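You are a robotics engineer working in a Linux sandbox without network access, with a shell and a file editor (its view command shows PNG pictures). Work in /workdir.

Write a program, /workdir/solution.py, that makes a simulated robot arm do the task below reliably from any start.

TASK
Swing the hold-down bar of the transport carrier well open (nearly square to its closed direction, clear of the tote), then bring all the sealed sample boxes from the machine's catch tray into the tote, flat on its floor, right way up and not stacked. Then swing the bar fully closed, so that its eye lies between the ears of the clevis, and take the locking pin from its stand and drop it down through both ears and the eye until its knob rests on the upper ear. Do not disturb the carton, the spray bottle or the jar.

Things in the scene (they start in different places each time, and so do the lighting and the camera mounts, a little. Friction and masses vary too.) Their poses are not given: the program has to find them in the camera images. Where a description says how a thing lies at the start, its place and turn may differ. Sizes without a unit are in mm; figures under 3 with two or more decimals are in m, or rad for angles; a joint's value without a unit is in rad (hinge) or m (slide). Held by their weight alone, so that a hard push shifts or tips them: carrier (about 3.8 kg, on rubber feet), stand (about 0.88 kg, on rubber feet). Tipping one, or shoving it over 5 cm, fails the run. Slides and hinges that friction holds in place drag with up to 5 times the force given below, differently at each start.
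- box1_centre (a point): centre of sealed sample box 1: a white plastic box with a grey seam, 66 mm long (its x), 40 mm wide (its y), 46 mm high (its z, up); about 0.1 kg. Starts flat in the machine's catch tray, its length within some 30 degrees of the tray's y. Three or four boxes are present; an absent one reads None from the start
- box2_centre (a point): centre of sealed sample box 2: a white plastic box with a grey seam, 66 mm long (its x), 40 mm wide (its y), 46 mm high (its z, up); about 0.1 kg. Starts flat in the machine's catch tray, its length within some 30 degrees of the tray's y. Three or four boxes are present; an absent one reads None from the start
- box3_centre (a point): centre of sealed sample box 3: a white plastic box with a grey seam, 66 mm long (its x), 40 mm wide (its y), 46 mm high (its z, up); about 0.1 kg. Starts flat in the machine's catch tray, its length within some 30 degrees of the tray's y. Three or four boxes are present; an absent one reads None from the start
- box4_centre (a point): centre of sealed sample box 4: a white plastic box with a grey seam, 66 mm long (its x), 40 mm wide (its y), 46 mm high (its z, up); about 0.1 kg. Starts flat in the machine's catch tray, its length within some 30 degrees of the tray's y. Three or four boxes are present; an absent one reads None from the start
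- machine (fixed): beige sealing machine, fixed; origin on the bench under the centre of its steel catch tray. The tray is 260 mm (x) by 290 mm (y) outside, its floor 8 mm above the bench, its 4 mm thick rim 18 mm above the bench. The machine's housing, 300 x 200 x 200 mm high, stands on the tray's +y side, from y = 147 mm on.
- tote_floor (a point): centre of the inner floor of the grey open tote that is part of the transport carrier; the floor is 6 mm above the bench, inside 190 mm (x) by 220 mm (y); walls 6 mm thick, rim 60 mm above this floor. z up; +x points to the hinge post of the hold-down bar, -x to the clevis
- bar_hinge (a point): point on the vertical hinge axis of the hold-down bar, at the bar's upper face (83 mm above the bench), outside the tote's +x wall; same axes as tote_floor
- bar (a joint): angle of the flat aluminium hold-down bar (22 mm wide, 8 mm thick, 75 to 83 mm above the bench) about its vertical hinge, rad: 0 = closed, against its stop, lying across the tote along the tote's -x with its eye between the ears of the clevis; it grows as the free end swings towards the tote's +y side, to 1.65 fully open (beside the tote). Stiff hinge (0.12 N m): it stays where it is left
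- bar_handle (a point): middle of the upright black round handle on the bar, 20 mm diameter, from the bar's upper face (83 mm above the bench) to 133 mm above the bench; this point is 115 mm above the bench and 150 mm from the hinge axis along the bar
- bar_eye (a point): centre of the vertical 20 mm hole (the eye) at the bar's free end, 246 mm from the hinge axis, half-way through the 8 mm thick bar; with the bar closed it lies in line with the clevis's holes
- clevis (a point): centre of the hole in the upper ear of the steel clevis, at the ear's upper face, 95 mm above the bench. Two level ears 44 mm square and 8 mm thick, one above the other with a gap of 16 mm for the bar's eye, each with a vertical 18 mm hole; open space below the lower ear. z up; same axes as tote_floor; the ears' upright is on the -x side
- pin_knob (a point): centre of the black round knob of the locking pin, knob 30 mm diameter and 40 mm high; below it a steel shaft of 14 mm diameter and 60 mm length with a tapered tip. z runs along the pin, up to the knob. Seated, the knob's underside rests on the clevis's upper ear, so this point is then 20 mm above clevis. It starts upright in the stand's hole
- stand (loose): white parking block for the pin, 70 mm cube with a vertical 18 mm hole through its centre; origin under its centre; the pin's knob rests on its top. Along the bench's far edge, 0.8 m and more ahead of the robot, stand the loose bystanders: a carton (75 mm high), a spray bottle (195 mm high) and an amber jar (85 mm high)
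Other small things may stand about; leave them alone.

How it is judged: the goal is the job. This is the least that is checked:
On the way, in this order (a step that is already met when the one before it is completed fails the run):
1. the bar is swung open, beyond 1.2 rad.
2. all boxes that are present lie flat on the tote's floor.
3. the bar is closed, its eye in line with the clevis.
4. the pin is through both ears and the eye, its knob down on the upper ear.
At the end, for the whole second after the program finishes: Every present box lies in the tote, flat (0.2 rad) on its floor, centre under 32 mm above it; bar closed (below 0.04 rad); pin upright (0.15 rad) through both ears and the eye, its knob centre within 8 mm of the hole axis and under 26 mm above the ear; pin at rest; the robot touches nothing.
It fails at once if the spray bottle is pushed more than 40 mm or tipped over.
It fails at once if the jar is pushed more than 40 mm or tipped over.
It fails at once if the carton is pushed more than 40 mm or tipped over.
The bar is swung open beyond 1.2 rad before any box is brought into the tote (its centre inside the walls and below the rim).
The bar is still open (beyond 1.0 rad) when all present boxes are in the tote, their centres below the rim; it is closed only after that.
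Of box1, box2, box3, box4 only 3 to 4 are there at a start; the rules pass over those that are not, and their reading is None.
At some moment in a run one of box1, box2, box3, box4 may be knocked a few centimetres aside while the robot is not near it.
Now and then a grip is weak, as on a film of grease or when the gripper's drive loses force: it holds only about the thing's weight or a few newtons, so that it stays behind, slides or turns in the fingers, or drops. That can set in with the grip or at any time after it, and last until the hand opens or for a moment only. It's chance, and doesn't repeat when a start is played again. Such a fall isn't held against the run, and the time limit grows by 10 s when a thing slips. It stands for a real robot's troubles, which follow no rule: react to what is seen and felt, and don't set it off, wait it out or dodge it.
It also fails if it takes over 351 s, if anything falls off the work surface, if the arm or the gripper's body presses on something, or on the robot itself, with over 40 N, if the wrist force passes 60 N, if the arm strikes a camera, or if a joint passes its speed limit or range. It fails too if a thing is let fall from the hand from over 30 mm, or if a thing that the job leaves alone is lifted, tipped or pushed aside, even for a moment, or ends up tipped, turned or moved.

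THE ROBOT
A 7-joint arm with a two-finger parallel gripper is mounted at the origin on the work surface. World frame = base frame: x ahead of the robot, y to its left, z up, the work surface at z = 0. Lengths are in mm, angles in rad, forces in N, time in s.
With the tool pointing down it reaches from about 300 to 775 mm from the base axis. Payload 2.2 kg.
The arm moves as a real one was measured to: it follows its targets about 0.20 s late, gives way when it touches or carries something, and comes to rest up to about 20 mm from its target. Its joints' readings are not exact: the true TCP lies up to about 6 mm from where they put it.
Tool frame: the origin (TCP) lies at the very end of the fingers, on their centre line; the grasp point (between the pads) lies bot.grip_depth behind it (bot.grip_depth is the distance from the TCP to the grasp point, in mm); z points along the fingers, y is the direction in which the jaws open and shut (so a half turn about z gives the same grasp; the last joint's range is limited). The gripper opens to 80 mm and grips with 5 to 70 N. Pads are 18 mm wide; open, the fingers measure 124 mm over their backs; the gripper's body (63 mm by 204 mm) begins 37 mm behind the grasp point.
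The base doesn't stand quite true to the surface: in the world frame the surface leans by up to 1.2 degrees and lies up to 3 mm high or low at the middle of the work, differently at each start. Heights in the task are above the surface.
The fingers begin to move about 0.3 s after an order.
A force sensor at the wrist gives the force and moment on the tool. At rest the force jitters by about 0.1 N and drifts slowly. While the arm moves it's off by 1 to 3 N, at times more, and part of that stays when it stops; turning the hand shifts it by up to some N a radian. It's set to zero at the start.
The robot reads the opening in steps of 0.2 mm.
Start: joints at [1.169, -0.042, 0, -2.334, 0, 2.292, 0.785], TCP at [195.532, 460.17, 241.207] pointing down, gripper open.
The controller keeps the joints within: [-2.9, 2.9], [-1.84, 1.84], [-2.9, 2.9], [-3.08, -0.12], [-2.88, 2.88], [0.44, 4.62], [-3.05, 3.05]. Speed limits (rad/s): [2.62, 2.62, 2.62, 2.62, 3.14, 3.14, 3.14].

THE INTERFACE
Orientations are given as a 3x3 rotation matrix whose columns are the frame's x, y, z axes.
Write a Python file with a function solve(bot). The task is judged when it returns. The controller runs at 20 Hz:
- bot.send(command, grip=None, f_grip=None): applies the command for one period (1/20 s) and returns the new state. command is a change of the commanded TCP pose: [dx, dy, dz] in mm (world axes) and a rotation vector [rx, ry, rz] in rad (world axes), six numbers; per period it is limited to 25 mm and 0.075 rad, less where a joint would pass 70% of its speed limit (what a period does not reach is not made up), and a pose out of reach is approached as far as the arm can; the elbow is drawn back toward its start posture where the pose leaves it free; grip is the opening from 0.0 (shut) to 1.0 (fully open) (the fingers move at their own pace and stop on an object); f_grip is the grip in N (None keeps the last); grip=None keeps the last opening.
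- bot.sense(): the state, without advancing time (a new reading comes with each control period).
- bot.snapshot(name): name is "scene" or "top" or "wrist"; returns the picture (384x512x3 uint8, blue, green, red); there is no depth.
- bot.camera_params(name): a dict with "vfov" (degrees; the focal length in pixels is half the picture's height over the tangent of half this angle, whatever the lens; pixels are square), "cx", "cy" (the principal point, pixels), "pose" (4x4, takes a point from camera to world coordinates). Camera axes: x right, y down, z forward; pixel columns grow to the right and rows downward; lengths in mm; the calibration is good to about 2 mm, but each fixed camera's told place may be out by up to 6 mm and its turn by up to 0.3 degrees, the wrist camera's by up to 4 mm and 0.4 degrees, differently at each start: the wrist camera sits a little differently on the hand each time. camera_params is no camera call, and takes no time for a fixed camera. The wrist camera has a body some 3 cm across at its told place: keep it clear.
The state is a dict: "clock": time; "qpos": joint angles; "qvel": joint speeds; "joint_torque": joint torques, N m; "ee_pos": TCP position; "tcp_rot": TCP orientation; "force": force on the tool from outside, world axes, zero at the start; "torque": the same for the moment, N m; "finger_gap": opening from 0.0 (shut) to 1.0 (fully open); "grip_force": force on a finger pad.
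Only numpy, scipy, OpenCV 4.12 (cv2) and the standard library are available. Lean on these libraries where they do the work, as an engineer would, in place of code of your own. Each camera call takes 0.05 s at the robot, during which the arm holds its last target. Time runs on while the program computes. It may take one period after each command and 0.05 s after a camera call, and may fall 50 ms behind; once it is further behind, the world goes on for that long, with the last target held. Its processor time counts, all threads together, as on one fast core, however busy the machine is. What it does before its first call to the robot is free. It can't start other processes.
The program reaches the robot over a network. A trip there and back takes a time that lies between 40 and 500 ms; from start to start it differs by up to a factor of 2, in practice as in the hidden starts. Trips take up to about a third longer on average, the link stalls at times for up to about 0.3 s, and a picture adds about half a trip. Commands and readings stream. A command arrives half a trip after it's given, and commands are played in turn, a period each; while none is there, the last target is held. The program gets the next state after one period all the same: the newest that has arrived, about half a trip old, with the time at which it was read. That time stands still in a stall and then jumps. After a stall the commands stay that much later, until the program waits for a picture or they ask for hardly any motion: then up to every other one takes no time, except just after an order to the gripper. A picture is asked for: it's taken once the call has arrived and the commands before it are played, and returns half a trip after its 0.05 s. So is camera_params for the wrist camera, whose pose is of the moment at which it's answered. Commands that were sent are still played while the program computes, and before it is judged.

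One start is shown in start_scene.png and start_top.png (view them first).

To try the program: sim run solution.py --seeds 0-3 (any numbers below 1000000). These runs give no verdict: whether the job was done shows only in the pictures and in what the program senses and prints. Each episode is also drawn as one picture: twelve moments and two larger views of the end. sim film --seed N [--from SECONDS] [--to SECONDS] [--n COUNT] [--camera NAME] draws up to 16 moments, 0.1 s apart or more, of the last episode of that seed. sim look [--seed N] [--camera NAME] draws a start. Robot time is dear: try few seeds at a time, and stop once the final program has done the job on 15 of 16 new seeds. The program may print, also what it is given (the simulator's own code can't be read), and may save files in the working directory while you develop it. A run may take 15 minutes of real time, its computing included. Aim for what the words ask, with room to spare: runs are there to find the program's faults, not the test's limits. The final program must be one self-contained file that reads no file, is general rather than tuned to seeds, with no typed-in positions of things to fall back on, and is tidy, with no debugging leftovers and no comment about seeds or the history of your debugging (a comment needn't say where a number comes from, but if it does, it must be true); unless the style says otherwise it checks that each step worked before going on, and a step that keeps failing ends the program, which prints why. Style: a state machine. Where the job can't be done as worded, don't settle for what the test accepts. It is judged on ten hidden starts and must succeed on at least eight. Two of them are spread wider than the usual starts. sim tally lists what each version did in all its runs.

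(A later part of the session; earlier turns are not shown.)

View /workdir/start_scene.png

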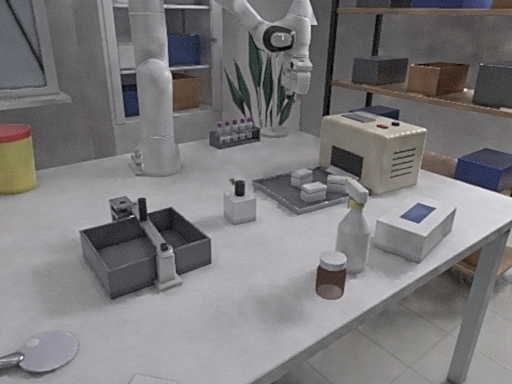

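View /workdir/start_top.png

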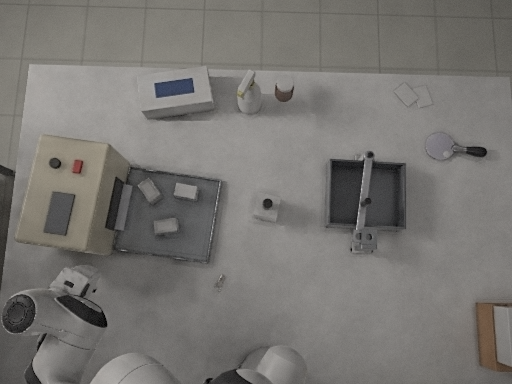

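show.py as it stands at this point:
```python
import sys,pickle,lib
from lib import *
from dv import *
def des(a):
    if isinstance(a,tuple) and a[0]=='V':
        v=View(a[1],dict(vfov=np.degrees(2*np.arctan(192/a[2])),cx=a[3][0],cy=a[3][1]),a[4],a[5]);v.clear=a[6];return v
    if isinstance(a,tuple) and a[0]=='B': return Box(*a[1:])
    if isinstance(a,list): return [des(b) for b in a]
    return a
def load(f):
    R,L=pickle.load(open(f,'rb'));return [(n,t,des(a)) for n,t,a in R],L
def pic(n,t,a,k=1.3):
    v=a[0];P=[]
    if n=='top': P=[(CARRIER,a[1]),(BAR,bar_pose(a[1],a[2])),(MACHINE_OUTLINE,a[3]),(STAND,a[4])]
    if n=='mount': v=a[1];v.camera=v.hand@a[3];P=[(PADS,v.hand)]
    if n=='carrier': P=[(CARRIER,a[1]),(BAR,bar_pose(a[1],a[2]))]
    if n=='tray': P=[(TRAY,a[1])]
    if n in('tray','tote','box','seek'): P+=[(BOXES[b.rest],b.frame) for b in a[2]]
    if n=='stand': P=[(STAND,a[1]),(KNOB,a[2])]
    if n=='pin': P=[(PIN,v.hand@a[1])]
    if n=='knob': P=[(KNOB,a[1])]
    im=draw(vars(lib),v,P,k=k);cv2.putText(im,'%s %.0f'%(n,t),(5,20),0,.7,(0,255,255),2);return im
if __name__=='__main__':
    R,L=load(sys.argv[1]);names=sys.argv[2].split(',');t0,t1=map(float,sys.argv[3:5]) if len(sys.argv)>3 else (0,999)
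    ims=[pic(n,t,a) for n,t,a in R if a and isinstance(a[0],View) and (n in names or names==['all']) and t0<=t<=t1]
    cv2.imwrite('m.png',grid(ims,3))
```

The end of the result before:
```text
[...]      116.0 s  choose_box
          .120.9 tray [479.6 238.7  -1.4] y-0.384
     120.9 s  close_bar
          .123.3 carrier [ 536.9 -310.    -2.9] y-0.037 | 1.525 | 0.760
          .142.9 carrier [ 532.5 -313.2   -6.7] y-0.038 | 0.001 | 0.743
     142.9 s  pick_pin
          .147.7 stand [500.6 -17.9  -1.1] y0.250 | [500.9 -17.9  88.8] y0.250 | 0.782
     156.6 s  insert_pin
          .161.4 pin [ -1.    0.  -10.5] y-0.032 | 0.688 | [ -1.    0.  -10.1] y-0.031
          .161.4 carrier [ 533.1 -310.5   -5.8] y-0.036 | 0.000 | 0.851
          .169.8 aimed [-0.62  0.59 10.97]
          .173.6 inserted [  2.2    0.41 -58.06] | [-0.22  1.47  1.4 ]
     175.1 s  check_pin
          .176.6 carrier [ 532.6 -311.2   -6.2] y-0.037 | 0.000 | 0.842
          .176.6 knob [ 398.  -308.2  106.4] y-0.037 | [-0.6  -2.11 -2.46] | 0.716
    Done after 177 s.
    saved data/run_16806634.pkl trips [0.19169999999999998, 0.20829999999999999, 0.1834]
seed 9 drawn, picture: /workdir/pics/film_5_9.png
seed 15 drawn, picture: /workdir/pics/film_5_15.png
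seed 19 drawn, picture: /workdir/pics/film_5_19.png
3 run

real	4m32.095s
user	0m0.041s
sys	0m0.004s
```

```bash
cd /workdir; cat > lg.py <<'E'
import sys,pickle,numpy as np
np.set_printoptions(precision=2,suppress=True,linewidth=220)
R,L=pickle.load(open(sys.argv[1],'rb'));a,b=map(float,sys.argv[2:4]);k=int(sys.argv[4]) if len(sys.argv)>4 else 4
for r in L[(L[:,0]>a)&(L[:,0]<b)][::k]: print('%.2f'%r[0],r[1:4].round(0),r[4:6],'F',r[15:18].round(1),'g',r[18:20].round(1),'e',r[27:30].round(1),r[30:33].round(2),'tr',r[6:9].round(0),r[9:12],'q',r[20:27].round(1))
E
python3 lg.py data/run_16850008.pkl 32.8 35 2; echo; python3 lg.py data/run_16850008.pkl 47.5 49 2; echo;  python3 lg.py data/run_16799226.pkl 0 160 40; python3 lg.py data/run_16799226.pkl 152 155 5; echo; python3 lg.py data/run_16806634.pkl 0 175 60;  python3 show.py data/run_16799226.pkl tray,box 40 100
```

View /workdir/m.png

View /workdir/pics/film_5_19.png

```text
32.81 [446. 272.  32.] [-0.12  0.  ] F [-0.3 -0.  -0.1] g [58.1  0. ] e [-1.4 -0.9 -2.1] [-0.  0.  0.] tr [7. 4. 0.] [ 0.   -0.02 -0.01] q [ 0.5  0.5  0.  -2.3 -0.   2.8  1.5]
32.90 [446. 272.  32.] [-0.12  0.  ] F [-0.2  0.   0. ] g [57.9  0. ] e [-1.4 -0.9 -2.1] [-0.  0.  0.] tr [7. 4. 0.] [ 0.   -0.02 -0.01] q [ 0.5  0.5  0.  -2.3 -0.   2.8  1.5]
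33.00 [446. 272.  32.] [-0.12  0.  ] F [-0.2  0.  -0.1] g [51.1  0. ] e [-1.4 -0.9 -2.1] [-0.  0.  0.] tr [7. 4. 0.] [ 0.   -0.02 -0.01] q [ 0.5  0.5  0.  -2.3 -0.   2.8  1.5]
33.11 [446. 272.  32.] [-0.12  0.  ] F [-0.3  0.  -0.2] g [40.7  0. ] e [-1.4 -0.9 -2.1] [-0.  0.  0.] tr [7. 4. 0.] [ 0.   -0.02 -0.01] q [ 0.5  0.5  0.  -2.3 -0.   2.8  1.5]
33.21 [446. 272.  32.] [-0.12  0.  ] F [ 0.1 -0.3 -0.1] g [39.5 34.8] e [-1.4 -0.9 -2.1] [-0.  0.  0.] tr [7. 4. 0.] [ 0.   -0.02 -0.01] q [ 0.5  0.5  0.  -2.3 -0.   2.8  1.5]
33.31 [446. 272.  32.] [-0.12  0.  ] F [-0.2 -0.2  0.4] g [39.7 14.8] e [-1.4 -0.9 -2.1] [-0.  0.  0.] tr [7. 4. 0.] [ 0.   -0.02 -0.01] q [ 0.5  0.5  0.  -2.3 -0.   2.8  1.5]
33.40 [446. 272.  32.] [-0.12  0.  ] F [-0.1  0.1 -0.2] g [39.7  2.5] e [-1.4 -0.9 -1.8] [-0.  0.  0.] tr [7. 3. 0.] [ 0.   -0.02 -0.01] q [ 0.5  0.5  0.  -2.3 -0.   2.8  1.5]
33.51 [446. 272.  36.] [-0.12  0.  ] F [-0.2  0.2 -0.2] g [39.7  2.4] e [-1.4 -0.9  2.6] [-0.  0.  0.] tr [6. 3. 0.] [ 0.   -0.01 -0.01] q [ 0.5  0.5  0.  -2.3 -0.   2.8  1.5]
33.61 [446. 272.  50.] [-0.12  0.  ] F [ 0.   0.1 -0.1] g [39.7  2.4] e [-1.4 -0.9 16. ] [-0.  0.  0.] tr [5. 3. 0.] [ 0.   -0.01 -0.  ] q [ 0.5  0.5  0.  -2.3 -0.   2.8  1.5]
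33.70 [446. 272.  70.] [-0.12  0.  ] F [-0.1  0.  -0.2] g [39.7  2.4] e [-1.4 -0.9 36.4] [-0.  0.  0.] tr [5. 3. 0.] [ 0.   -0.01 -0.  ] q [ 0.5  0.5  0.  -2.3 -0.   2.8  1.5]
33.80 [446. 271.  92.] [-0.12  0.  ] F [-0.2 -0.  -0.2] g [39.7  2.4] e [-1.4 -1.1 58.2] [-0.  0.  0.] tr [4. 2. 0.] [ 0.   -0.01 -0.  ] q [ 0.5  0.5  0.  -2.3 -0.   2.8  1.5]
33.90 [448. 267. 111.] [-0.12  0.  ] F [-0.1 -0.6 -0.7] g [39.7  2.4] e [-0.3 -5.3 76.8] [-0.  0.  0.] tr [4. 2. 0.] [ 0.   -0.01 -0.  ] q [ 0.5  0.5  0.  -2.3 -0.   2.8  1.5]
34.00 [453. 253. 122.] [-0.11  0.  ] F [-0.6  0.1 -1.8] g [39.7  2.4] e [  3.4 -20.3  83.3] [-0.    0.01  0.01] tr [4. 2. 0.] [ 0.   -0.01 -0.  ] q [ 0.5  0.5  0.  -2.3 -0.   2.8  1.5]
34.11 [462. 229. 125.] [-0.1  0. ] F [ 0.1 -0.1 -0.9] g [39.7  2.4] e [ 10.2 -45.7  72.5] [-0.    0.01  0.03] tr [3. 2. 0.] [ 0.   -0.01 -0.  ] q [ 0.5  0.4  0.  -2.3 -0.   2.7  1.5]
34.20 [472. 201. 125.] [-0.08  0.  ] F [-0.1  0.5 -0.5] g [25.1  0. ] e [ 18.2 -74.7  54.2] [-0.    0.01  0.04] tr [3. 1. 0.] [ 0.   -0.01 -0.  ] q [ 0.5  0.4  0.  -2.3 -0.   2.7  1.5]
34.31 [472. 201. 125.] [-0.08  0.  ] F [-0.4  0.9  0.6] g [5.1 0. ] e [ 14.8 -73.6  29.6] [-0.    0.01  0.04] tr [3. 1. 0.] [ 0.   -0.01 -0.  ] q [ 0.5  0.3  0.  -2.3 -0.   2.6  1.5]
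34.41 [472. 201. 125.] [-0.08  0.  ] F [0.1 2.  1.5] g [0.6 0. ] e [  9.8 -64.6  11.7] [0.   0.02 0.04] tr [3. 1. 0.] [ 0.   -0.01 -0.  ] q [ 0.5  0.3 -0.  -2.3 -0.   2.6  1.4]
34.50 [472. 201. 125.] [-0.08  0.  ] F [-0.7  2.1  0.4] g [0.4 0. ] e [  2.9 -45.7   3.3] [0.   0.02 0.03] tr [3. 1. 0.] [ 0.   -0.01 -0.  ] q [ 0.5  0.3 -0.  -2.3 -0.   2.6  1.4]
34.61 [472. 201. 125.] [-0.08  0.  ] F [ 0.9 -1.6  0.7] g [0.4 0. ] e [ -6.1 -16.8   1.4] [0.01 0.02 0.02] tr [3. 1. 0.] [ 0.   -0.01 -0.  ] q [ 0.5  0.2 -0.  -2.3 -0.   2.6  1.3]
34.71 [472. 201. 125.] [-0.08  0.  ] F [ 1.1 -1.5  0.3] g [0.4 0. ] e [-9.7 -0.6  3.1] [0.01 0.02 0.02] tr [3. 1. 0.] [ 0.   -0.01 -0.  ] q [ 0.4  0.2 -0.  -2.3 -0.   2.6  1.3]
34.81 [472. 201. 125.] [-0.08  0.  ] F [-0.1 -0.4 -0.2] g [0.4 0. ] e [-9.2  2.8  4.5] [0.01 0.01 0.02] tr [3. 1. 0.] [ 0.   -0.01 -0.  ] q [ 0.4  0.2 -0.  -2.3 -0.   2.6  1.3]
34.91 [472. 201. 125.] [-0.08  0.  ] F [ 0.2 -0.4 -0.1] g [0.4 0. ] e [-7.9  1.3  4.9] [0.01 0.01 0.02] tr [3. 1. 0.] [ 0.   -0.01 -0.  ] q [ 0.4  0.2 -0.  -2.3 -0.   2.6  1.3]

47.55 [404. 374.  33.] [1.15 0.  ] F [ 0.  -0.4 -0.1] g [50.3  0. ] e [-1.4 -0.6 -2.1] [ 0.    0.01 -0.  ] tr [5. 6. 0.] [ 0.   -0.02 -0.01] q [ 0.7  0.5  0.  -2.2 -0.   2.7  0.4]
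47.65 [404. 374.  33.] [1.15 0.  ] F [-0.4  0.1  0.3] g [40.7  0.1] e [-1.3 -0.7 -2.1] [ 0.    0.01 -0.  ] tr [5. 6. 0.] [ 0.   -0.02 -0.01] q [ 0.7  0.5  0.  -2.2 -0.   2.7  0.4]
47.75 [404. 374.  33.] [1.15 0.  ] F [-0.4 -0.2  0.2] g [39.5 34.9] e [-1.3 -0.8 -2.1] [ 0.    0.01 -0.  ] tr [5. 6. 0.] [ 0.   -0.02 -0.01] q [ 0.7  0.5  0.  -2.2 -0.   2.7  0.4]
47.85 [404. 374.  33.] [1.15 0.  ] F [-0.3 -0.2 -0.1] g [39.7 19.7] e [-1.3 -0.8 -2.1] [ 0.    0.01 -0.  ] tr [5. 6. 0.] [ 0.   -0.02 -0.01] q [ 0.7  0.5  0.  -2.2 -0.   2.7  0.4]
47.94 [404. 374.  33.] [1.15 0.  ] F [-0.3 -0.  -0.1] g [39.7  2.7] e [-1.3 -0.8 -1.8] [ 0.    0.01 -0.  ] tr [5. 5. 0.] [ 0.   -0.01 -0.01] q [ 0.7  0.5  0.  -2.2 -0.   2.7  0.4]
48.04 [404. 374.  38.] [1.15 0.  ] F [-0.1 -0.1  0. ] g [39.7  2.5] e [-1.3 -0.8  2.6] [ 0.    0.01 -0.  ] tr [4. 5. 0.] [ 0.   -0.01 -0.01] q [ 0.7  0.5  0.  -2.2 -0.   2.7  0.4]
48.15 [404. 374.  51.] [1.15 0.  ] F [-0.2  0.   0.2] g [39.7  2.5] e [-1.3 -0.8 16. ] [ 0.    0.01 -0.  ] tr [4. 4. 0.] [ 0.   -0.01 -0.01] q [ 0.7  0.5  0.  -2.2 -0.   2.7  0.4]
48.25 [404. 374.  72.] [1.15 0.  ] F [-0.  -0.1  0. ] g [39.7  2.5] e [-1.3 -0.8 36.4] [ 0.    0.01 -0.  ] tr [4. 4. 0.] [ 0.   -0.01 -0.01] q [ 0.7  0.5  0.  -2.2 -0.   2.7  0.4]
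48.35 [404. 374.  93.] [1.15 0.  ] F [-0.2 -0.2 -0.3] g [39.7  2.5] e [-1.2 -1.1 58.2] [ 0.    0.01 -0.  ] tr [3. 4. 0.] [ 0.   -0.01 -0.01] q [ 0.7  0.5  0.  -2.2 -0.   2.7  0.4]
48.45 [406. 370. 112.] [1.14 0.  ] F [-0.6 -0.4 -1.2] g [39.7  2.5] e [-0.1 -5.9 76.2] [-0.    0.01 -0.01] tr [3. 3. 0.] [ 0.   -0.01 -0.01] q [ 0.7  0.5  0.  -2.2 -0.   2.7  0.4]
48.54 [412. 355. 122.] [1.12 0.  ] F [-0.4 -0.4 -1.8] g [39.7  2.5] e [  4.1 -22.   82.2] [-0.    0.01 -0.04] tr [3. 3. 0.] [ 0.   -0.01 -0.01] q [ 0.7  0.5  0.  -2.2 -0.   2.7  0.4]
48.64 [421. 330. 125.] [1.07 0.  ] F [-0.   0.6 -1.5] g [39.7  2.5] e [ 11.5 -48.   72.4] [-0.    0.01 -0.08] tr [2. 3. 0.] [ 0.   -0.01 -0.01] q [ 0.7  0.5  0.  -2.2 -0.   2.7  0.4]
48.74 [431. 302. 125.] [1.02 0.  ] F [-0.1  0.2 -0.9] g [23.2  0. ] e [ 19.6 -77.2  52.5] [-0.    0.01 -0.13] tr [2. 2. 0.] [ 0.   -0.01 -0.  ] q [ 0.7  0.4  0.  -2.2 -0.   2.6  0.4]
48.85 [431. 302. 125.] [1.02 0.  ] F [-0.3  1.1 -0.2] g [4.3 0. ] e [ 15.9 -75.9  28.1] [-0.    0.02 -0.12] tr [2. 2. 0.] [ 0.   -0.01 -0.  ] q [ 0.7  0.4  0.  -2.2 -0.   2.6  0.4]
48.95 [431. 302. 125.] [1.02 0.  ] F [-0.3  2.   1.3] g [0.6 0. ] e [ 10.3 -66.2  11.1] [-0.    0.02 -0.09] tr [2. 2. 0.] [ 0.   -0.01 -0.  ] q [ 0.7  0.3  0.  -2.2 -0.   2.6  0.4]

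0.86 [195. 458. 237.] [1.17 0.  ] F [ 0.1  0.1 -0.1] g [80.1  0. ] e [0. 0. 0.] [ 0.01 -0.   -0.  ] tr [0. 0. 0.] [0. 0. 0.] q [ 1.2 -0.   0.  -2.3 -0.   2.3  0.8]
4.57 [418.  54. 300.] [1.51 0.  ] F [-0.5  0.8  1.3] g [80.1  0. ] e [  56.4 -132.4    5.2] [ 0.   -0.01  0.12] tr [0. 0. 0.] [0. 0. 0.] q [ 0.9 -0.4 -0.4 -2.5 -0.2  2.1  0. ]
7.97 [ 513. -187.  301.] [1.58 0.  ] F [-0.5 -0.2 -0.3] g [80.1  0. ] e [ 3.3 -3.   3.9] [ 0.   -0.    0.01] tr [0. 0. 0.] [0. 0. 0.] q [ 0.2  0.  -0.5 -2.1 -0.   2.1 -1.1]
11.61 [ 498. -189.  196.] [1.33 0.25] F [-0.1  0.2 -0.2] g [49.9  0. ] e [ 1.8 -3.3  6.1] [-0.02 -0.02 -0.01] tr [0. 0. 0.] [0. 0. 0.] q [-0.2  0.2 -0.2 -2.2  0.4  2.3 -1.2]
13.61 [ 498. -188.  145.] [1.33 0.25] F [-0.7  0.  -0.3] g [49.9  0. ] e [ 0.5 -2.3  1.3] [-0.01 -0.01  0.01] tr [ 2. -4.  0.] [-0.01 -0.02  0.  ] q [-0.3  0.2 -0.1 -2.2  0.4  2.4 -1.2]
15.61 [ 498. -188.  110.] [1.33 0.25] F [ 0.3 -0.  -0.1] g [49.9  0. ] e [ 1.2 -0.6 -0.8] [-0.  0. -0.] tr [ 3. -4.  0.] [-0.01 -0.02  0.  ] q [-0.4  0.3  0.  -2.2  0.4  2.5 -1.3]
17.61 [ 545. -108.  111.] [0.7  0.25] F [-3.3 -0.7 -0.4] g [19.2 39.9] e [22.5 23.8 -1.6] [-0.    0.01 -0.22] tr [ 3. -4.  0.] [-0.01 -0.02  0.  ] q [-0.4  0.3  0.1 -2.3  0.5  2.7 -0.8]
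19.61 [637. -71. 112.] [0.03 0.25] F [-0.8  0.   2.2] g [18.9 40. ] e [ 4.  -2.1 -3.2] [ 0.    0.02 -0.02] tr [ 3. -4.  0.] [-0.01 -0.02  0.  ] q [ 0.   0.5 -0.1 -2.1  0.3  2.8  0.4]
21.61 [637. -71. 197.] [0.03 0.25] F [-0.1 -0.4  0.8] g [45.  0.] e [-3.6 -1.3  8.3] [ 0.    0.02 -0.01] tr [ 1. -2.  0.] [-0.   -0.01  0.  ] q [-0.   0.3 -0.1 -2.1  0.1  2.7  0.5]
24.28 [538. 321. 304.] [-0.18  0.  ] F [-1.   2.2  0.2] g [80.1  0. ] e [ 6.8 13.4  3.4] [ 0.    0.03 -0.03] tr [ 0. -0.  0.] [-0. -0.  0.] q [ 0.4  0.2  0.1 -1.9 -0.   2.1  1.5]
26.84 [513. 243. 132.] [-1.41  0.  ] F [-0.2  0.5 -1.1] g [58.1  0. ] e [0.8 2.7 2. ] [ 0.03 -0.02 -0.04] tr [ 0. -0.  0.] [-0. -0.  0.] q [ 0.5  0.3 -0.1 -2.1  0.   2.4  2.6]
29.18 [511. 247.  67.] [-1.41  0.  ] F [-0.1  0.1 -0.2] g [58.1  0. ] e [2.2 0.9 1.1] [ 0.02 -0.01 -0.01] tr [4. 4. 0.] [ 0.03 -0.02 -0.02] q [ 0.5  0.5 -0.  -2.2  0.   2.6  2.6]
31.18 [511. 247.  34.] [-1.41  0.  ] F [-0.7 -0.3 -0.4] g [43.2  0. ] e [-0.3 -0.9 -1.8] [-0.01  0.    0.01] tr [7. 4. 0.] [ 0.03 -0.01 -0.01] q [ 0.5  0.5 -0.  -2.1  0.   2.7  2.6]
33.17 [549. -31. 175.] [-0.63  0.  ] F [-0.1 -0.2 -1.4] g [39.5 34.8] e [   7.6 -100.8    8.2] [ 0.01 -0.01  0.32] tr [1. 1. 0.] [ 0. -0. -0.] q [ 0.2  0.2 -0.1 -2.2  0.   2.4  1.9]
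35.17 [ 581. -265.  114.] [0.03 0.  ] F [-0.1  0.2 -0.8] g [39.5 34.8] e [ 5.9 -5.3  4.1] [ 0.   -0.02  0.01] tr [ 1. -1.  0.] [ 0. -0.  0.] q [-0.4  0.5 -0.1 -1.9  0.   2.4  0.3]
37.17 [ 581. -265.   56.] [0.03 0.  ] F [ 0.2  0.3 -1.4] g [39.5 34.8] e [  0.4  -0.2 -19.3] [-0.  0. -0.] tr [ 8. -8.  0.] [-0.01 -0.01  0.02] q [-0.4  0.6 -0.  -1.9  0.   2.5  0.3]
39.17 [ 581. -265.   30.] [0.03 0.  ] F [-0.   0.2  0.1] g [49.9  0. ] e [-1.6  1.  -1. ] [ 0.    0.   -0.01] tr [ 8. -7.  0.] [-0.01 -0.01  0.  ] q [-0.4  0.7 -0.  -1.8  0.   2.5  0.3]
41.17 [ 538. -221.  261.] [0.03 0.  ] F [-0.3  0.2  0.9] g [80.1  0. ] e [-11.    2.9  -6.7] [-0.01  0.02 -0.01] tr [ 3. -3.  0.] [-0.   -0.01  0.  ] q [-0.4  0.2  0.  -2.   0.   2.2  0.3]
43.68 [547. 312. 307.] [-0.18  0.  ] F [-0.7  2.1  0.1] g [80.1  0. ] e [13.7  8.9  1.3] [-0.01  0.01 -0.03] tr [ 1. -1.  0.] [-0. -0.  0.] q [ 0.2  0.2  0.3 -1.8 -0.1  2.1  1.5]
47.35 [534. 331. 277.] [0.76 0.  ] F [0.4 0.6 0.4] g [80.1  0. ] e [ -5.9  12.2 -13.6] [0.02 0.   0.46] tr [ 0. -0.  0.] [-0. -0.  0.] q [ 0.4  0.3  0.2 -1.8 -0.1  2.   1.1]
49.35 [498. 382. 197.] [3.36 0.  ] F [-0.2  0.4  0.8] g [80.1  0. ] e [ -3.3   8.9 -14.7] [ 0.01 -0.03  0.48] tr [ 0. -0.  0.] [-0. -0.  0.] q [ 0.4  0.4  0.3 -1.9 -0.1  2.2 -1.4]
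52.47 [488. 396. 132.] [4.07 0.  ] F [-0.3  0.3 -0.1] g [80.1  0. ] e [1.9 2.3 6.7] [ 0.03 -0.02  0.01] tr [ 0. -0.  0.] [-0. -0.  0.] q [ 0.5  0.5  0.2 -1.9 -0.2  2.4 -2.5]
54.75 [487. 401.  68.] [4.07 0.  ] F [ 0.1  0.1 -0.4] g [80.1  0. ] e [3.3 3.1 2.6] [ 0.02 -0.02  0.01] tr [2. 2. 0.] [ 0.02 -0.01  0.01] q [ 0.6  0.6  0.1 -1.9 -0.1  2.5 -2.5]
56.75 [487. 401.  35.] [4.07 0.  ] F [ 0.1 -0.  -0.2] g [80.1  0. ] e [ 1.5  1.1 -0.1] [-0. -0. -0.] tr [4. 3. 0.] [ 0.02 -0.02  0.01] q [ 0.6  0.7  0.1 -1.9 -0.1  2.6 -2.6]
58.75 [402. 182. 125.] [2.75 0.  ] F [ 0.8 -0.4 -0.9] g [65.4 34.9] e [-42.1 -76.1  10.8] [ 0.02 -0.03 -0.48] tr [1. 1. 0.] [ 0. -0.  0.] q [ 0.7  0.3 -0.1 -2.3  0.   2.5 -1.9]
60.75 [ 485. -244.  124.] [0.15 0.  ] F [ 0.7 -0.1 -0.5] g [65.4 34.9] e [ 40. -78.  -4.] [-0.    0.01 -0.47] tr [0. 0. 0.] [ 0. -0.  0.] q [ 0.   0.1 -0.4 -2.5  0.1  2.6 -0.3]
62.75 [ 495. -267.  106.] [0.01 0.  ] F [-0.2  0.4 -1.4] g [65.4 34.9] e [ 0.8 -0.9  0.2] [-0.  0. -0.] tr [ 5. -7.  0.] [-0.01  0.   -0.01] q [-0.3  0.4 -0.2 -2.2  0.2  2.5  0.2]
64.75 [ 495. -267.   23.] [0.01 0.  ] F [ 0.1 -0.1  0.2] g [65.4 34.9] e [-1.6  1.1 -4.1] [ 0.  0. -0.] tr [ 8. -8.  0.] [-0.02 -0.01 -0.01] q [-0.4  0.6 -0.1 -2.1  0.1  2.7  0.2]
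66.75 [ 495. -267.   81.] [0.01 0.  ] F [-0.2 -1.1  0.4] g [76.4  0. ] e [-9.6  3.9 25.2] [ 0.01  0.02 -0.  ] tr [ 6. -6.  0.] [-0.01 -0.01 -0.01] q [-0.4  0.5 -0.1 -2.1  0.1  2.7  0.2]
69.38 [540. -43. 276.] [-0.05  0.  ] F [ 0.1 -3.5 -0.9] g [80.1  0. ] e [ -5.8 148.   20.2] [-0.02  0.01 -0.05] tr [ 1. -1.  0.] [-0. -0. -0.] q [-0.4  0.2  0.  -2.   0.   2.2  0.4]
72.49 [546. 308. 308.] [-0.18  0.  ] F [ 0.  -0.1 -0.1] g [80.1  0. ] e [1.4 2.5 4.6] [ 0.01  0.01 -0.  ] tr [ 0. -0.  0.] [-0. -0. -0.] q [ 0.3  0.2  0.2 -1.8 -0.1  2.   1.5]
74.96 [649. 390. 135.] [1.38 0.5 ] F [ 0.6 -0.8  0.4] g [58.1  0. ] e [ 23.5  13.5 -10.4] [ 0.08 -0.03  0.13] tr [ 0. -0.  0.] [-0. -0. -0.] q [ 0.1  0.7  0.5 -1.7  0.   2.7 -0.1]
78.42 [649. 390. 170.] [1.38 0.5 ] F [ 0.4  0.8 -0.3] g [58.1  0. ] e [-0.8 -0.5 19.3] [-0.01 -0.    0.01] tr [ 0. -0.  0.] [-0. -0. -0.] q [ 0.1  0.8  0.5 -1.6  0.2  2.6 -0.3]
80.42 [548. 307. 308.] [-0.17  0.  ] F [ 0.1 -0.1 -0.3] g [80.1  0. ] e [-2.4  0.8  4.8] [ 0.01  0.01 -0.02] tr [ 0. -0.  0.] [-0. -0. -0.] q [ 0.6  0.3 -0.1 -1.8  0.   2.   1.4]
83.04 [597. 410. 139.] [1.47 0.7 ] F [ 0.3 -0.1 -1.7] g [80.1  0. ] e [17.4 13.4 -1.6] [ 0.08 -0.03  0.09] tr [ 0. -0.  0.] [-0. -0. -0.] q [-0.1  0.7  0.7 -1.9  0.3  2.8 -0.5]
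86.43 [592. 413.  78.] [1.43 0.7 ] F [ 0.4 -0.2 -0.8] g [80.1  0. ] e [  5.6   4.9 -15.6] [ 0.01 -0.02 -0.02] tr [ 0. -0.  0.] [-0. -0. -0.] q [-0.1  0.8  0.7 -1.8  0.4  2.8 -0.7]
88.43 [592. 413.  47.] [1.43 0.7 ] F [ 0.4  0.1 -0.2] g [80.1  0. ] e [  0.2   0.3 -21.9] [ 0.  0. -0.] tr [8. 4. 0.] [ 0.   -0.03 -0.01] q [-0.   0.9  0.7 -1.8  0.5  2.9 -0.7]
90.43 [590. 409. 112.] [1.43 0.7 ] F [ 0.1 -0.1 -1.9] g [65.6 34.9] e [-4.6 -5.6 65.6] [-0.  0.  0.] tr [5. 3. 0.] [ 0.   -0.02 -0.01] q [-0.   1.   0.7 -1.8  0.5  2.9 -0.8]
92.43 [527. 288.  54.] [1.39 0.7 ] F [ 0.8 -0.3 -0.6] g [65.6 34.9] e [  0.2   1.5 -21.7] [-0.   -0.01  0.  ] tr [3. 3. 0.] [-0.   -0.02 -0.  ] q [-0.5  0.8  0.9 -2.2  0.6  3.  -1. ]
94.43 [527. 288.  97.] [1.39 0.7 ] F [-0.1  0.  -1.5] g [76.6  0. ] e [-6.5 -5.8 41.3] [-0.01  0.02 -0.01] tr [7. 3. 0.] [-0.01 -0.03  0.  ] q [-0.5  0.9  0.9 -2.2  0.4  3.1 -0.9]
96.43 [549. 314. 314.] [-0.18  0.  ] F [ 0.2 -0.4  0.8] g [80.1  0. ] e [ 5.3  5.3 20.3] [-0.03  0.09 -0.16] tr [1. 1. 0.] [-0. -0.  0.] q [ 0.6  0.2 -0.1 -1.9  0.   2.2  1.3]
99.39 [534. 288. 112.] [-0.2  0. ] F [ 0.1 -0.3 -0.1] g [58.1  0. ] e [ 0.6  3.5 -1.6] [-0.01  0.05 -0.1 ] tr [0. 0. 0.] [-0. -0.  0.] q [ 0.5  0.4 -0.  -2.1  0.   2.5  1.4]
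101.39 [531. 290.  69.] [-0.2  0. ] F [ 0.2  0.  -0. ] g [58.1  0. ] e [-0.8 -0.1 16.6] [-0.    0.01 -0.05] tr [7. 6. 0.] [-0.03  0.07 -0.07] q [ 0.5  0.6 -0.  -2.   0.   2.6  1.4]
103.39 [531. 290.  69.] [-0.2  0. ] F [ 0.1 -0.1  0.2] g [58.1  0. ] e [-1.4 -1.3 17.3] [-0.   -0.   -0.04] tr [2. 2. 0.] [-0.03  0.06 -0.07] q [ 0.5  0.6 -0.  -2.   0.   2.6  1.4]
105.39 [531. 290.  36.] [-0.2  0. ] F [-0.3 -0.2 -0.5] g [58.1  0. ] e [ 5.8  3.4 16.2] [ 0.   -0.01 -0.04] tr [5. 2. 0.] [-0.03  0.04 -0.07] q [ 0.5  0.6 -0.  -2.   0.   2.6  1.4]
107.39 [531. 290.  36.] [-0.2  0. ] F [ 0.2  0.1 -0.1] g [58.1  0. ] e [-3.9 -2.6 -0.4] [-0.    0.   -0.04] tr [-1. -1. 25.] [-0.04  0.06 -0.07] q [ 0.5  0.6 -0.  -2.   0.   2.6  1.4]
109.39 [531. 286. 160.] [-0.2  0. ] F [ 0.3  0.1 -1.6] g [39.7 34.7] e [-3.8 -7.5 89.3] [-0.01  0.02 -0.04] tr [-1. -1. 11.] [-0.02  0.03 -0.03] q [ 0.5  0.5 -0.  -2.   0.   2.6  1.4]
< truncated lines 87-89 >
...1.6] g [39.5 34.8] e [0.2 0.1 1.1] [ 0.   -0.   -0.04] tr [11. -4.  1.] [-0.06  0.03 -0.07] q [-0.2  0.6 -0.  -2.   0.   2.6  0.4]
117.39 [ 562. -195.  177.] [0.01 0.  ] F [-0.  -0.1 -1.7] g [56.  0.] e [-29.7 -16.2 111.2] [-0.    0.03 -0.04] tr [ 6. -2.  1.] [-0.04  0.01 -0.04] q [-0.3  0.6 -0.  -2.   0.   2.6  0.4]
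119.92 [547. 149. 297.] [-0.12  0.  ] F [-0.6 -0.9 -0.7] g [80.1  0. ] e [ -4.6 139.1  35.9] [-0.04  0.03 -0.17] tr [ 1. -1.  0.] [-0.01  0.   -0.01] q [-0.2  0.1  0.2 -2.2  0.   2.2  0.7]
123.49 [553. 298. 310.] [-0.18  0.01] F [ 0.1  0.  -0.3] g [80.1  0. ] e [ 4.6 -4.6 19.4] [-0.03  0.06 -0.1 ] tr [ 1. -0.  0.] [-0.  0. -0.] q [ 0.3  0.2  0.2 -1.9 -0.1  2.2  1.4]
125.89 [633. -71. 176.] [0.06 0.25] F [-0.1 -0.1 -0.4] g [49.9  0. ] e [ 9.2 -0.1  0.3] [-0.02  0.02 -0.1 ] tr [ 0. -0.  0.] [-0.  0. -0.] q [-0.1  0.3  0.  -2.1  0.2  2.7  0.3]
127.89 [633. -69. 149.] [0.07 0.25] F [-0.6  0.2 -0.1] g [49.9  0. ] e [-0.1 -0.4 18. ] [-0.01  0.02 -0.05] tr [10. -2.  0.] [-0.04  0.04 -0.07] q [-0.1  0.4  0.  -2.1  0.1  2.8  0.4]
129.89 [633. -69. 149.] [0.07 0.25] F [-0.1  0.1 -0.3] g [49.9  0. ] e [-1.3 -0.2 18.8] [ 0.   -0.   -0.05] tr [ 5. -2.  0.] [-0.03  0.05 -0.07] q [-0.1  0.4  0.  -2.1  0.1  2.8  0.5]
131.89 [633. -69. 114.] [0.07 0.25] F [ 0.2 -0.2 -0.9] g [49.9  0. ] e [ 3.4 -0.5 10.6] [-0.   -0.01 -0.05] tr [ 4. -1.  0.] [-0.03  0.03 -0.07] q [-0.1  0.5  0.  -2.1  0.1  2.8  0.5]
133.89 [633. -69. 114.] [0.07 0.25] F [ 0.1  0.2 -0. ] g [49.9  0. ] e [-4.3  0.5 -0.1] [ 0.    0.01 -0.05] tr [ 2. -1. 25.] [-0.03  0.05 -0.07] q [-0.2  0.5  0.  -2.1  0.1  2.8  0.5]
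135.89 [633. -69. 114.] [0.07 0.25] F [-0.   0.1 -0.2] g [49.9  0. ] e [ 0.1 -0.2 -0. ] [-0.   -0.   -0.05] tr [-3. -1. 25.] [-0.03  0.05 -0.07] q [-0.2  0.5  0.  -2.1  0.1  2.8  0.5]
137.89 [615. -72. 114.] [0.19 0.25] F [ 2.4 -0.2 -1.5] g [18.9 40. ] e [-17.   -3.3  -0.5] [-0.   -0.    0.07] tr [-3. -1. 25.] [-0.03  0.04 -0.07] q [-0.2  0.5  0.1 -2.1  0.1  2.8  0.5]
139.89 [ 503. -175.  112.] [1.25 0.25] F [ 1.8  2.4 -2.1] g [19.2 41.8] e [-16.8 -39.9   0.5] [-0.01 -0.03  0.25] tr [-3. -1. 25.] [-0.03  0.04 -0.07] q [-0.6  0.3  0.3 -2.3  0.3  2.6 -0.8]
141.89 [ 498. -240.  112.] [1.69 0.25] F [ 0.6  2.5 -6.9] g [19.4 42.5] e [  4.8 -14.    1.9] [-0.03 -0.05  0.05] tr [-3. -1. 25.] [-0.03  0.04 -0.07] q [-0.7  0.4  0.2 -2.1  0.2  2.3 -1.5]
143.89 [ 499. -247.  112.] [1.74 0.25] F [ 0.3  0.3 -0.1] g [27.1  0. ] e [  5.3 -14.   -0.1] [-0.03 -0.07 -0.02] tr [-3. -1. 25.] [-0.03  0.04 -0.07] q [-0.6  0.4  0.2 -2.   0.2  2.2 -1.6]
146.47 [ 494. -203.  197.] [1.48 0.23] F [ 0.4 -0.  -0.1] g [45.  0.] e [-2.7 24.5 13.4] [-0.06 -0.05 -0.21] tr [-1. -0.  7.] [-0.01  0.01 -0.02] q [-0.6  0.3  0.1 -2.   0.2  2.1 -1.5]
148.76 [453.  94. 200.] [0.01 0.  ] F [-0.1 -0.1 -0.1] g [80.1  0. ] e [ 0.6 -1.2 18.5] [-0.06  0.03 -0.1 ] tr [-0. -0.  2.] [-0.  0. -0.] q [-0.1 -0.   0.3 -2.5  0.1  2.5  0.8]
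151.88 [464.  89. 125.] [0.01 0.  ] F [-0.1 -0.2 -0.3] g [52.  0.] e [ 7.5  1.  18.4] [-0.06  0.03 -0.11] tr [2. 0. 1.] [-0.02  0.01 -0.03] q [ 0.   0.2  0.2 -2.5  0.1  2.7  0.8]
153.88 [464.  89.  83.] [0.01 0.  ] F [-0.2  0.  -0.1] g [52.  0.] e [ 3.   1.  -2.7] [ 0.01 -0.02 -0.04] tr [8. 1. 1.] [-0.06  0.04 -0.07] q [ 0.1  0.2  0.1 -2.5 -0.   2.7  0.9]
155.88 [462.  88. 169.] [0.01 0.  ] F [ 0.7 -0.4 -0.3] g [52.  0.] e [-5.8 -1.2 59.2] [-0.01  0.03 -0.06] tr [0. 0. 0.] [-0.02  0.01 -0.02] q [ 0.1  0.2  0.  -2.5 -0.   2.7  0.9]
158.21 [464.  89. 125.] [0.01 0.  ] F [-0.6 -0.1 -2.2] g [52.4  0. ] e [11.   2.3  9. ] [-0.03  0.03 -0.09] tr [0. 0. 0.] [-0.01  0.   -0.01] q [ 0.1  0.1  0.  -2.6  0.1  2.7  0.8]
152.03 [464.  89. 125.] [0.01 0.  ] F [-0.2 -0.3 -0.6] g [52.  0.] e [ 7.4  1.2 18.4] [-0.05  0.03 -0.1 ] tr [4. 0. 1.] [-0.03  0.02 -0.06] q [ 0.   0.2  0.2 -2.5  0.1  2.7  0.8]
152.28 [464.  89. 125.] [0.01 0.  ] F [ 0.  -0.3 -0.1] g [52.  0.] e [ 4.5  1.1 16.8] [-0.04  0.03 -0.07] tr [6. 1. 1.] [-0.05  0.03 -0.07] q [ 0.   0.2  0.1 -2.5  0.   2.7  0.8]
152.53 [464.  89. 125.] [0.01 0.  ] F [-0.1 -0.2 -0.4] g [52.  0.] e [ 2.2 -0.4 15.7] [-0.02  0.03 -0.04] tr [8. 1. 1.] [-0.06  0.04 -0.07] q [ 0.1  0.2  0.1 -2.5 -0.   2.7  0.9]
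152.78 [464.  89. 125.] [0.01 0.  ] F [ 0.   0.1 -0.3] g [52.  0.] e [ 0.2 -0.9 15.7] [-0.01  0.01 -0.04] tr [8. 1. 1.] [-0.07  0.05 -0.07] q [ 0.1  0.2  0.1 -2.5 -0.   2.7  0.9]
153.03 [464.  89. 124.] [0.01 0.  ] F [-0.2 -0.2 -0.4] g [52.  0.] e [-1.2 -0.7 15.6] [ 0.    0.   -0.04] tr [8. 1. 1.] [-0.07  0.05 -0.07] q [ 0.1  0.2  0.1 -2.5 -0.   2.7  0.9]
153.28 [464.  89. 114.] [0.01 0.  ] F [ 0.2 -0.3 -0.1] g [52.  0.] e [-1.7 -0.3  5.8] [ 0.   -0.   -0.04] tr [8. 0. 1.] [-0.07  0.05 -0.07] q [ 0.1  0.2  0.1 -2.5 -0.   2.7  0.9]
153.53 [464.  89.  99.] [0.01 0.  ] F [0.4 0.  0.1] g [52.  0.] e [ 0.1  0.4 -5.2] [ 0.01 -0.01 -0.04] tr [7. 0. 1.] [-0.07  0.05 -0.07] q [ 0.1  0.2  0.1 -2.5 -0.   2.7  0.9]
153.78 [464.  89.  86.] [0.01 0.  ] F [ 0.1  0.2 -0.1] g [52.  0.] e [ 2.8  1.  -6.5] [ 0.01 -0.02 -0.04] tr [8. 1. 1.] [-0.06  0.04 -0.07] q [ 0.1  0.2  0.1 -2.5 -0.   2.7  0.9]
154.03 [464.  89.  83.] [0.01 0.  ] F [ 0.4 -0.6 -1. ] g [52.  0.] e [2.8 0.9 5.9] [ 0.   -0.02 -0.04] tr [9. 1. 1.] [-0.06  0.04 -0.07] q [ 0.1  0.3  0.1 -2.5 -0.   2.7  0.9]
154.28 [462.  88.  73.] [0.01 0.  ] F [-6.  -1.6  9.1] g [52.   4.6] e [-0. -0. -0.] [ 0.   -0.02 -0.04] tr [0. 0. 0.] [-0.06  0.03 -0.07] q [ 0.1  0.3  0.1 -2.5 -0.   2.7  0.9]
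154.53 [462.  88.  73.] [0.01 0.  ] F [-5.6 -1.4 16.5] g [52.   8.3] e [ 0.2 -0.1  0.3] [ 0.   -0.   -0.04] tr [0. 0. 0.] [-0.06  0.03 -0.07] q [ 0.1  0.3  0.  -2.5 -0.   2.7  0.9]
154.78 [462.  88.  73.] [0.01 0.  ] F [-5.  -1.5 16. ] g [52.   8.2] e [ 0.2 -0.2  0.3] [ 0.    0.01 -0.04] tr [0. 0. 0.] [-0.06  0.03 -0.07] q [ 0.1  0.3  0.  -2.5 -0.   2.8  0.9]

1.11 [195. 458. 237.] [1.17 0.  ] F [-0.2  0.1 -0. ] g [80.1  0. ] e [ 0. -0. -0.] [ 0.01 -0.   -0.  ] tr [0. 0. 0.] [0. 0. 0.] q [ 1.2 -0.   0.  -2.3  0.   2.3  0.8]
6.59 [ 510. -280.  299.] [1.52 0.  ] F [-1.   0.   0.8] g [80.1  0. ] e [ 40.9 -88.8  -3.6] [-0.04  0.02  0.03] tr [0. 0. 0.] [0. 0. 0.] q [ 0.4 -0.2 -0.8 -2.2 -0.1  2.1 -1. ]
12.93 [ 504. -268.  191.] [1.2  0.25] F [ 0.1 -0.4 -0.2] g [49.9  0. ] e [ 0.1 -4.1  6.3] [-0.03 -0.01 -0.01] tr [0. 0. 0.] [0. 0. 0.] q [-0.3  0.3 -0.2 -2.1  0.4  2.2 -1.2]
16.28 [ 503. -265.  112.] [1.2  0.25] F [-0.1  0.2 -0. ] g [49.9  0. ] e [ -0.6   1.  -24.6] [ 0.    0.01 -0.01] tr [ 0. -5.  0.] [-0.03 -0.01 -0.  ] q [-0.5  0.3 -0.  -2.1  0.4  2.4 -1.2]
19.28 [ 536. -213.  106.] [0.79 0.25] F [-6.3  1.8  6. ] g [18.9 40.2] e [21.7 30.  -1.2] [ 0.   -0.01 -0.24] tr [ 2. -5.  0.] [-0.03 -0.01 -0.  ] q [-0.6  0.4  0.1 -2.1  0.3  2.5 -1. ]
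22.28 [ 645. -166.  105.] [-0.03  0.25] F [-0.2  0.6  0.6] g [24.4  0. ] e [ 3.5 -1.6 -3.2] [ 0.02  0.   -0.01] tr [ 2. -5.  0.] [-0.03 -0.01 -0.  ] q [-0.2  0.5 -0.1 -2.   0.2  2.8  0.4]
25.77 [493. 225. 304.] [-0.38  0.  ] F [ 0.4 -0.2  0.1] g [80.1  0. ] e [-50.   96.8  35.4] [ 0.01  0.06 -0.12] tr [ 0. -1.  0.] [-0. -0. -0.] q [ 0.1  0.1  0.1 -2.2 -0.   2.3  1.3]
30.71 [513. 148. 125.] [0.57 0.  ] F [-0.4 -0.1  0.7] g [58.1  0. ] e [4.1 0.1 3.6] [ 0.   -0.02  0.02] tr [ 0. -0.  0.] [-0. -0. -0.] q [ 0.2  0.3  0.1 -2.3 -0.   2.5  0.5]
34.06 [510. 150.  33.] [0.58 0.  ] F [-0.6 -0.   0.1] g [58.1  0. ] e [ 1.6  0.4 -7.9] [-0.  0. -0.] tr [ 8. -0.  0.] [-0.01 -0.02  0.02] q [ 0.3  0.5  0.  -2.3 -0.   2.7  0.5]
37.11 [624. -51. 210.] [0.32 0.  ] F [-0.7  0.6 -0.6] g [39.5 35. ] e [  64.8 -100.6    0. ] [ 0.01  0.02 -0.13] tr [ 1. -0.  0.] [-0. -0.  0.] q [ 0.2  0.2 -0.1 -2.2 -0.   2.3  0.4]
40.11 [ 579. -358.  105.] [-0.04  0.  ] F [ 0.   0.1 -1. ] g [39.5 35. ] e [ 3.9 -5.6  4.9] [-0.01 -0.01 -0.  ] tr [ 5. -6.  0.] [-0.01 -0.01  0.  ] q [-0.5  0.7 -0.1 -1.7  0.1  2.3  0.2]
43.10 [ 579. -358.   26.] [-0.04  0.  ] F [-1.4  1.2  4.5] g [39.5 35. ] e [-1.4  1.  -1. ] [0. 0. 0.] tr [ 8. -9.  0.] [-0.02 -0.01 -0.01] q [-0.5  0.8 -0.  -1.6  0.   2.5  0.2]
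46.75 [ 523. -173.  266.] [-0.13  0.  ] F [-0.1 -1.5  0.2] g [80.1  0. ] e [-17.1 136.2  17.5] [-0.01  0.01 -0.09] tr [ 2. -2.  0.] [-0. -0. -0.] q [-0.5  0.3  0.  -1.9  0.   2.2  0.3]
51.81 [486. 200. 246.] [0.17 0.  ] F [0.2 0.8 0.6] g [69.3  0. ] e [  2.6 -10.7 -51.4] [-0.   -0.    0.48] tr [ 0. -0.  0.] [-0. -0. -0.] q [ 0.2 -0.   0.2 -2.2  0.   2.1  1.5]
55.57 [482. 177.  65.] [1.27 0.  ] F [-0.  -0.1  0.2] g [58.1  0. ] e [6.8 0.1 1.8] [-0.01 -0.02  0.02] tr [ 0. -0.  0.] [-0. -0. -0.] q [ 0.3  0.4  0.1 -2.4 -0.   2.7 -0.1]
58.57 [482. 177.  32.] [1.27 0.  ] F [-0.3 -0.   0.3] g [48.1  0. ] e [-1.7 -0.2 -2.2] [ 0.  0. -0.] tr [9. 0. 0.] [-0.01 -0.02  0.02] q [ 0.3  0.4  0.  -2.3 -0.   2.8 -0.1]
61.57 [ 580. -265.  107.] [-0.04  0.  ] F [ 0.9 -0.1  1. ] g [39.5 35. ] e [ 45.4 -34.9 -23.7] [ 0.01  0.02 -0.12] tr [1. 0. 0.] [-0. -0.  0.] q [-0.2  0.4 -0.3 -2.1  0.1  2.5  0.2]
64.57 [ 580. -265.   32.] [-0.04  0.  ] F [ 0.2 -0.4 -1.6] g [39.5 35. ] e [  1.6  -0.4 -18.4] [-0.   -0.01  0.  ] tr [ 9. -8.  0.] [-0.02 -0.01 -0.01] q [-0.4  0.7 -0.1 -1.9  0.1  2.5  0.3]
67.57 [ 540. -307.  239.] [-0.04  0.  ] F [ 0.3  0.9 -2.2] g [70.3  0. ] e [-51.9 -35.1 139.6] [ 0.01  0.02 -0.  ] tr [ 4. -3.  0.] [-0.01 -0.01 -0.  ] q [-0.4  0.6 -0.  -1.8  0.   2.4  0.4]
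71.59 [486. 210. 307.] [-0.38  0.  ] F [-0.2  0.   0.3] g [80.1  0. ] e [3.  0.9 3.8] [-0.    0.01 -0.01] tr [ 1. -1.  0.] [-0. -0. -0.] q [ 0.1 -0.1  0.3 -2.2  0.   2.1  1.6]
76.60 [555. 292. 132.] [1.26 0.7 ] F [ 0.  -0.1  0.1] g [58.1  0. ] e [11.   6.5 -8.4] [ 0.04 -0.06  0.1 ] tr [ 0. -0.  0.] [-0. -0. -0.] q [-0.5  0.6  0.9 -2.3  0.5  3.  -0.5]
79.60 [554. 292.  48.] [1.26 0.7 ] F [-0.1  0.2 -0.1] g [58.1  0. ] e [ -2.3  -1.  -29.3] [-0.01  0.    0.03] tr [12.  8.  0.] [ 0.06 -0.07  0.07] q [-0.5  0.9  0.9 -2.2  0.2  3.2 -0.5]
82.60 [554. 292.  38.] [1.26 0.7 ] F [-0.3  0.1  0. ] g [39.5 34.9] e [-0.1  0.9 -0.6] [0.01 0.   0.02] tr [ 10.   6. -10.] [ 0.02 -0.05  0.06] q [-0.4  0.9  0.8 -2.2  0.1  3.2 -0.5]
85.60 [461. 193.  78.] [1.19 0.7 ] F [ 0.3 -0.  -0.8] g [39.5 34.9] e [ 2.4 -0.5 -8.2] [ 0.02 -0.01  0.02] tr [12.  8. -2.] [ 0.05 -0.06  0.07] q [-0.9  0.7  1.  -2.6 -0.1  3.3 -0.3]
88.60 [461. 193.  38.] [1.19 0.7 ] F [-0.2  0.1  0.3] g [50.3  0. ] e [-3.6 -2.5 -2. ] [-0.    0.02  0.03] tr [10.  7. -2.] [ 0.03 -0.07  0.07] q [-0.8  0.9  0.9 -2.6 -0.3  3.4 -0.3]
92.02 [486. 210. 310.] [-0.38  0.  ] F [-0.3  0.3  0.3] g [80.1  0. ] e [ 6.1  3.4 -7. ] [ 0.02 -0.05  0.08] tr [ 2.  1. -0.] [ 0.01 -0.01  0.01] q [-0.6 -0.1  0.9 -2.1  0.1  2.   1.6]
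97.36 [465. 188. 131.] [1.17 0.  ] F [-0.2 -0.3  0.5] g [58.1  0. ] e [ 6.9  4.6 -8. ] [0.07 0.01 0.11] tr [ 0.  0. -0.] [ 0. -0.  0.] q [ 0.1  0.2  0.3 -2.4 -0.2  2.5  0.3]
101.40 [463. 189.  66.] [1.18 0.  ] F [-0.3 -0.4 -0. ] g [58.1  0. ] e [  2.2   1.5 -12.9] [0.02 0.01 0.04] tr [14.  9. -0.] [0.07 0.01 0.07] q [ 0.3  0.3  0.1 -2.4 -0.1  2.7  0.1]
104.40 [463. 189.  33.] [1.18 0.  ] F [-0.3 -0.1  0.3] g [58.1  0. ] e [0.1 0.1 1.2] [-0.    0.    0.03] tr [  9.   6. -17.] [0.07 0.01 0.07] q [ 0.3  0.4  0.1 -2.4 -0.1  2.8  0.1]
107.40 [ 425. -221.  145.] [0.27 0.  ] F [-1.3 -0.1  1.3] g [39.7 34.8] e [  52.  -130.6   -3.7] [ 0.04 -0.05 -0.23] tr [ 1.  1. -2.] [0.01 0.   0.01] q [ 0.  -0.2 -0.3 -2.7 -0.2  2.6  0.2]
110.40 [ 485. -356.   98.] [-0.04  0.  ] F [-0.3  0.4 -0.9] g [39.7 34.8] e [-0.5  1.6 -8.9] [ 0.   -0.    0.04] tr [12. -3. -1.] [ 0.04 -0.07  0.07] q [-0.5  0.5 -0.1 -2.   0.1  2.5  0.2]
113.40 [ 485. -356.   24.] [-0.04  0.  ] F [ 0.2  0.2 -0.5] g [39.7 34.8] e [-3.1  3.  -2.3] [0.01 0.01 0.02] tr [12. -5. -1.] [ 0.03 -0.06  0.07] q [-0.6  0.6 -0.  -2.   0.   2.6  0.2]
116.94 [ 516. -110.  275.] [-0.17  0.  ] F [-0.2 -1.1 -2.2] g [80.1  0. ] e [-22.6 172.2  15.5] [ 0.01 -0.03 -0.03] tr [ 2. -1. -0.] [ 0.01 -0.01  0.01] q [-0.5  0.2  0.  -1.9 -0.   2.1  0.5]
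121.86 [577. -11. 240.] [-0.15  0.15] F [1.1 0.8 0.5] g [54.6  0. ] e [  67.2 -149.2  -61.2] [ 0.01 -0.15  0.26] tr [ 0. -0. -0.] [ 0. -0.  0.] q [ 0.1 -0.   0.1 -2.1 -0.   2.1  1.5]
125.31 [ 644. -165.  145.] [0.01 0.25] F [-0.2 -0.2  0.5] g [49.9  0. ] e [ 4.7  0.8 -9.9] [ 0.01 -0.03  0.06] tr [11.  1. -0.] [ 0.03 -0.07  0.07] q [-0.3  0.4  0.  -2.   0.   2.6  0.5]
128.31 [ 644. -165.  145.] [0.01 0.25] F [ 0.1 -0.   0.3] g [49.9  0. ] e [-1.4 -0.2 -9.9] [-0.    0.    0.04] tr [10.  0. -0.] [ 0.02 -0.07  0.07] q [-0.3  0.5  0.  -2.   0.1  2.7  0.5]
131.32 [ 644. -165.  110.] [0.01 0.25] F [0.2 0.1 0.4] g [49.9  0. ] e [1.1 0.5 1.4] [ 0.   -0.    0.05] tr [  9.   1. -12.] [ 0.   -0.07  0.07] q [-0.3  0.5  0.  -2.   0.1  2.8  0.5]
134.31 [ 644. -165.  110.] [0.01 0.25] F [0.2 0.2 0.3] g [49.9  0. ] e [-0.9 -0.   0. ] [0.   0.   0.04] tr [12.  2. -7.] [ 0.01 -0.06  0.07] q [-0.3  0.5  0.1 -2.   0.1  2.8  0.5]
137.31 [ 514. -248.  109.] [1.09 0.25] F [-5.5  4.8  4.3] g [19.2 40.3] e [-22.1 -34.9   1.1] [0.02 0.02 0.29] tr [12.  2. -7.] [ 0.01 -0.06  0.07] q [-0.8  0.4  0.4 -2.2  0.2  2.7 -0.6]
140.31 [ 500. -335.  109.] [1.68 0.25] F [-2.1  8.2 -0.9] g [19.2 39.8] e [  3.6 -22.2   2.5] [0.   0.05 0.08] tr [12.  2. -7.] [ 0.01 -0.06  0.07] q [-0.9  0.5  0.3 -2.   0.1  2.3 -1.6]
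143.78 [ 491. -185.  197.] [0.86 0.14] F [-0.5 -1.2  0.5] g [65.6  0. ] e [-11.8 104.9   1.4] [-0.04  0.04 -0.43] tr [ 2.  0. -1.] [ 0.   -0.01  0.01] q [-0.7  0.3  0.2 -2.1  0.2  2.3 -1.2]
148.54 [501. -18. 123.] [-0.04  0.  ] F [ 0.   0.3 -1. ] g [53.  0.] e [ 17.2   2.5 -27.8] [ 0.04 -0.05  0.09] tr [ 0.  0. -0.] [ 0. -0.  0.] q [-0.2  0.1  0.2 -2.4 -0.1  2.5  0.9]
151.55 [501. -18.  88.] [-0.04  0.  ] F [-0.   0.2  0.7] g [52.  0.] e [  1.5  -0.6 -36.5] [-0.    0.    0.03] tr [ 6.  4. -0.] [ 0.05 -0.07  0.07] q [-0.1  0.2  0.1 -2.4 -0.   2.6  0.8]
154.54 [501. -18.  81.] [-0.04  0.  ] F [0.4 0.1 0.3] g [29.1 40. ] e [-1.  -0.2  2.1] [-0.   -0.    0.03] tr [ 13.   2. -14.] [ 0.04 -0.07  0.07] q [-0.1  0.3  0.  -2.4 -0.   2.7  0.8]
157.54 [ 433. -168.  187.] [-0.04 -0.  ] F [0.4 1.9 0.7] g [29.3 23.7] e [ -57.  -112.    17.1] [ 0.01 -0.02  0.06] tr [ 2.  1. -5.] [ 0.02 -0.02  0.03] q [-0.1  0.1 -0.  -2.4 -0.   2.5  0.8]
162.65 [ 401. -306.  187.] [-0.04  0.12] F [ 0.1  0.6 -0.5] g [29.3 23.7] e [ 22.3  -2.4 -11. ] [ 0.02 -0.09  0.1 ] tr [ 1.  0. -2.] [ 0.01 -0.01  0.01] q [-0.5 -0.  -0.1 -2.4 -0.   2.5  0.3]
165.64 [ 401. -306.  187.] [-0.04  0.12] F [ 0.1  0.1 -0.9] g [29.3 23.7] e [-2.6  2.  -5.4] [-0.   -0.    0.04] tr [ 9. -3. -2.] [ 0.02 -0.07  0.07] q [-0.6  0.  -0.  -2.4  0.1  2.6  0.1]
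168.65 [ 401. -306.  164.] [-0.04  0.12] F [ 0.1 -0.1 -0.7] g [29.3 23.7] e [ 2.8 -1.3 -6.2] [ 0.   -0.    0.04] tr [ 8. -1. -2.] [ 0.02 -0.07  0.07] q [-0.6  0.1 -0.  -2.5  0.1  2.6  0.1]
171.64 [ 401. -306.  130.] [-0.04  0.12] F [-0.1  0.7 -0.9] g [29.3 23.7] e [ -1.2   0.3 -18.3] [-0.   -0.    0.04] tr [11. -4. -2.] [ 0.02 -0.07  0.07] q [-0.7  0.1  0.  -2.4  0.2  2.7  0.1]
174.64 [ 401. -306.  107.] [-0.04  0.12] F [0.6 0.4 0. ] g [52.  0.] e [-2.7  3.   3.5] [0.   0.01 0.04] tr [ 9. -3. -2.] [ 0.02 -0.07  0.07] q [-0.7  0.2  0.  -2.4  0.2  2.8  0. ]
```

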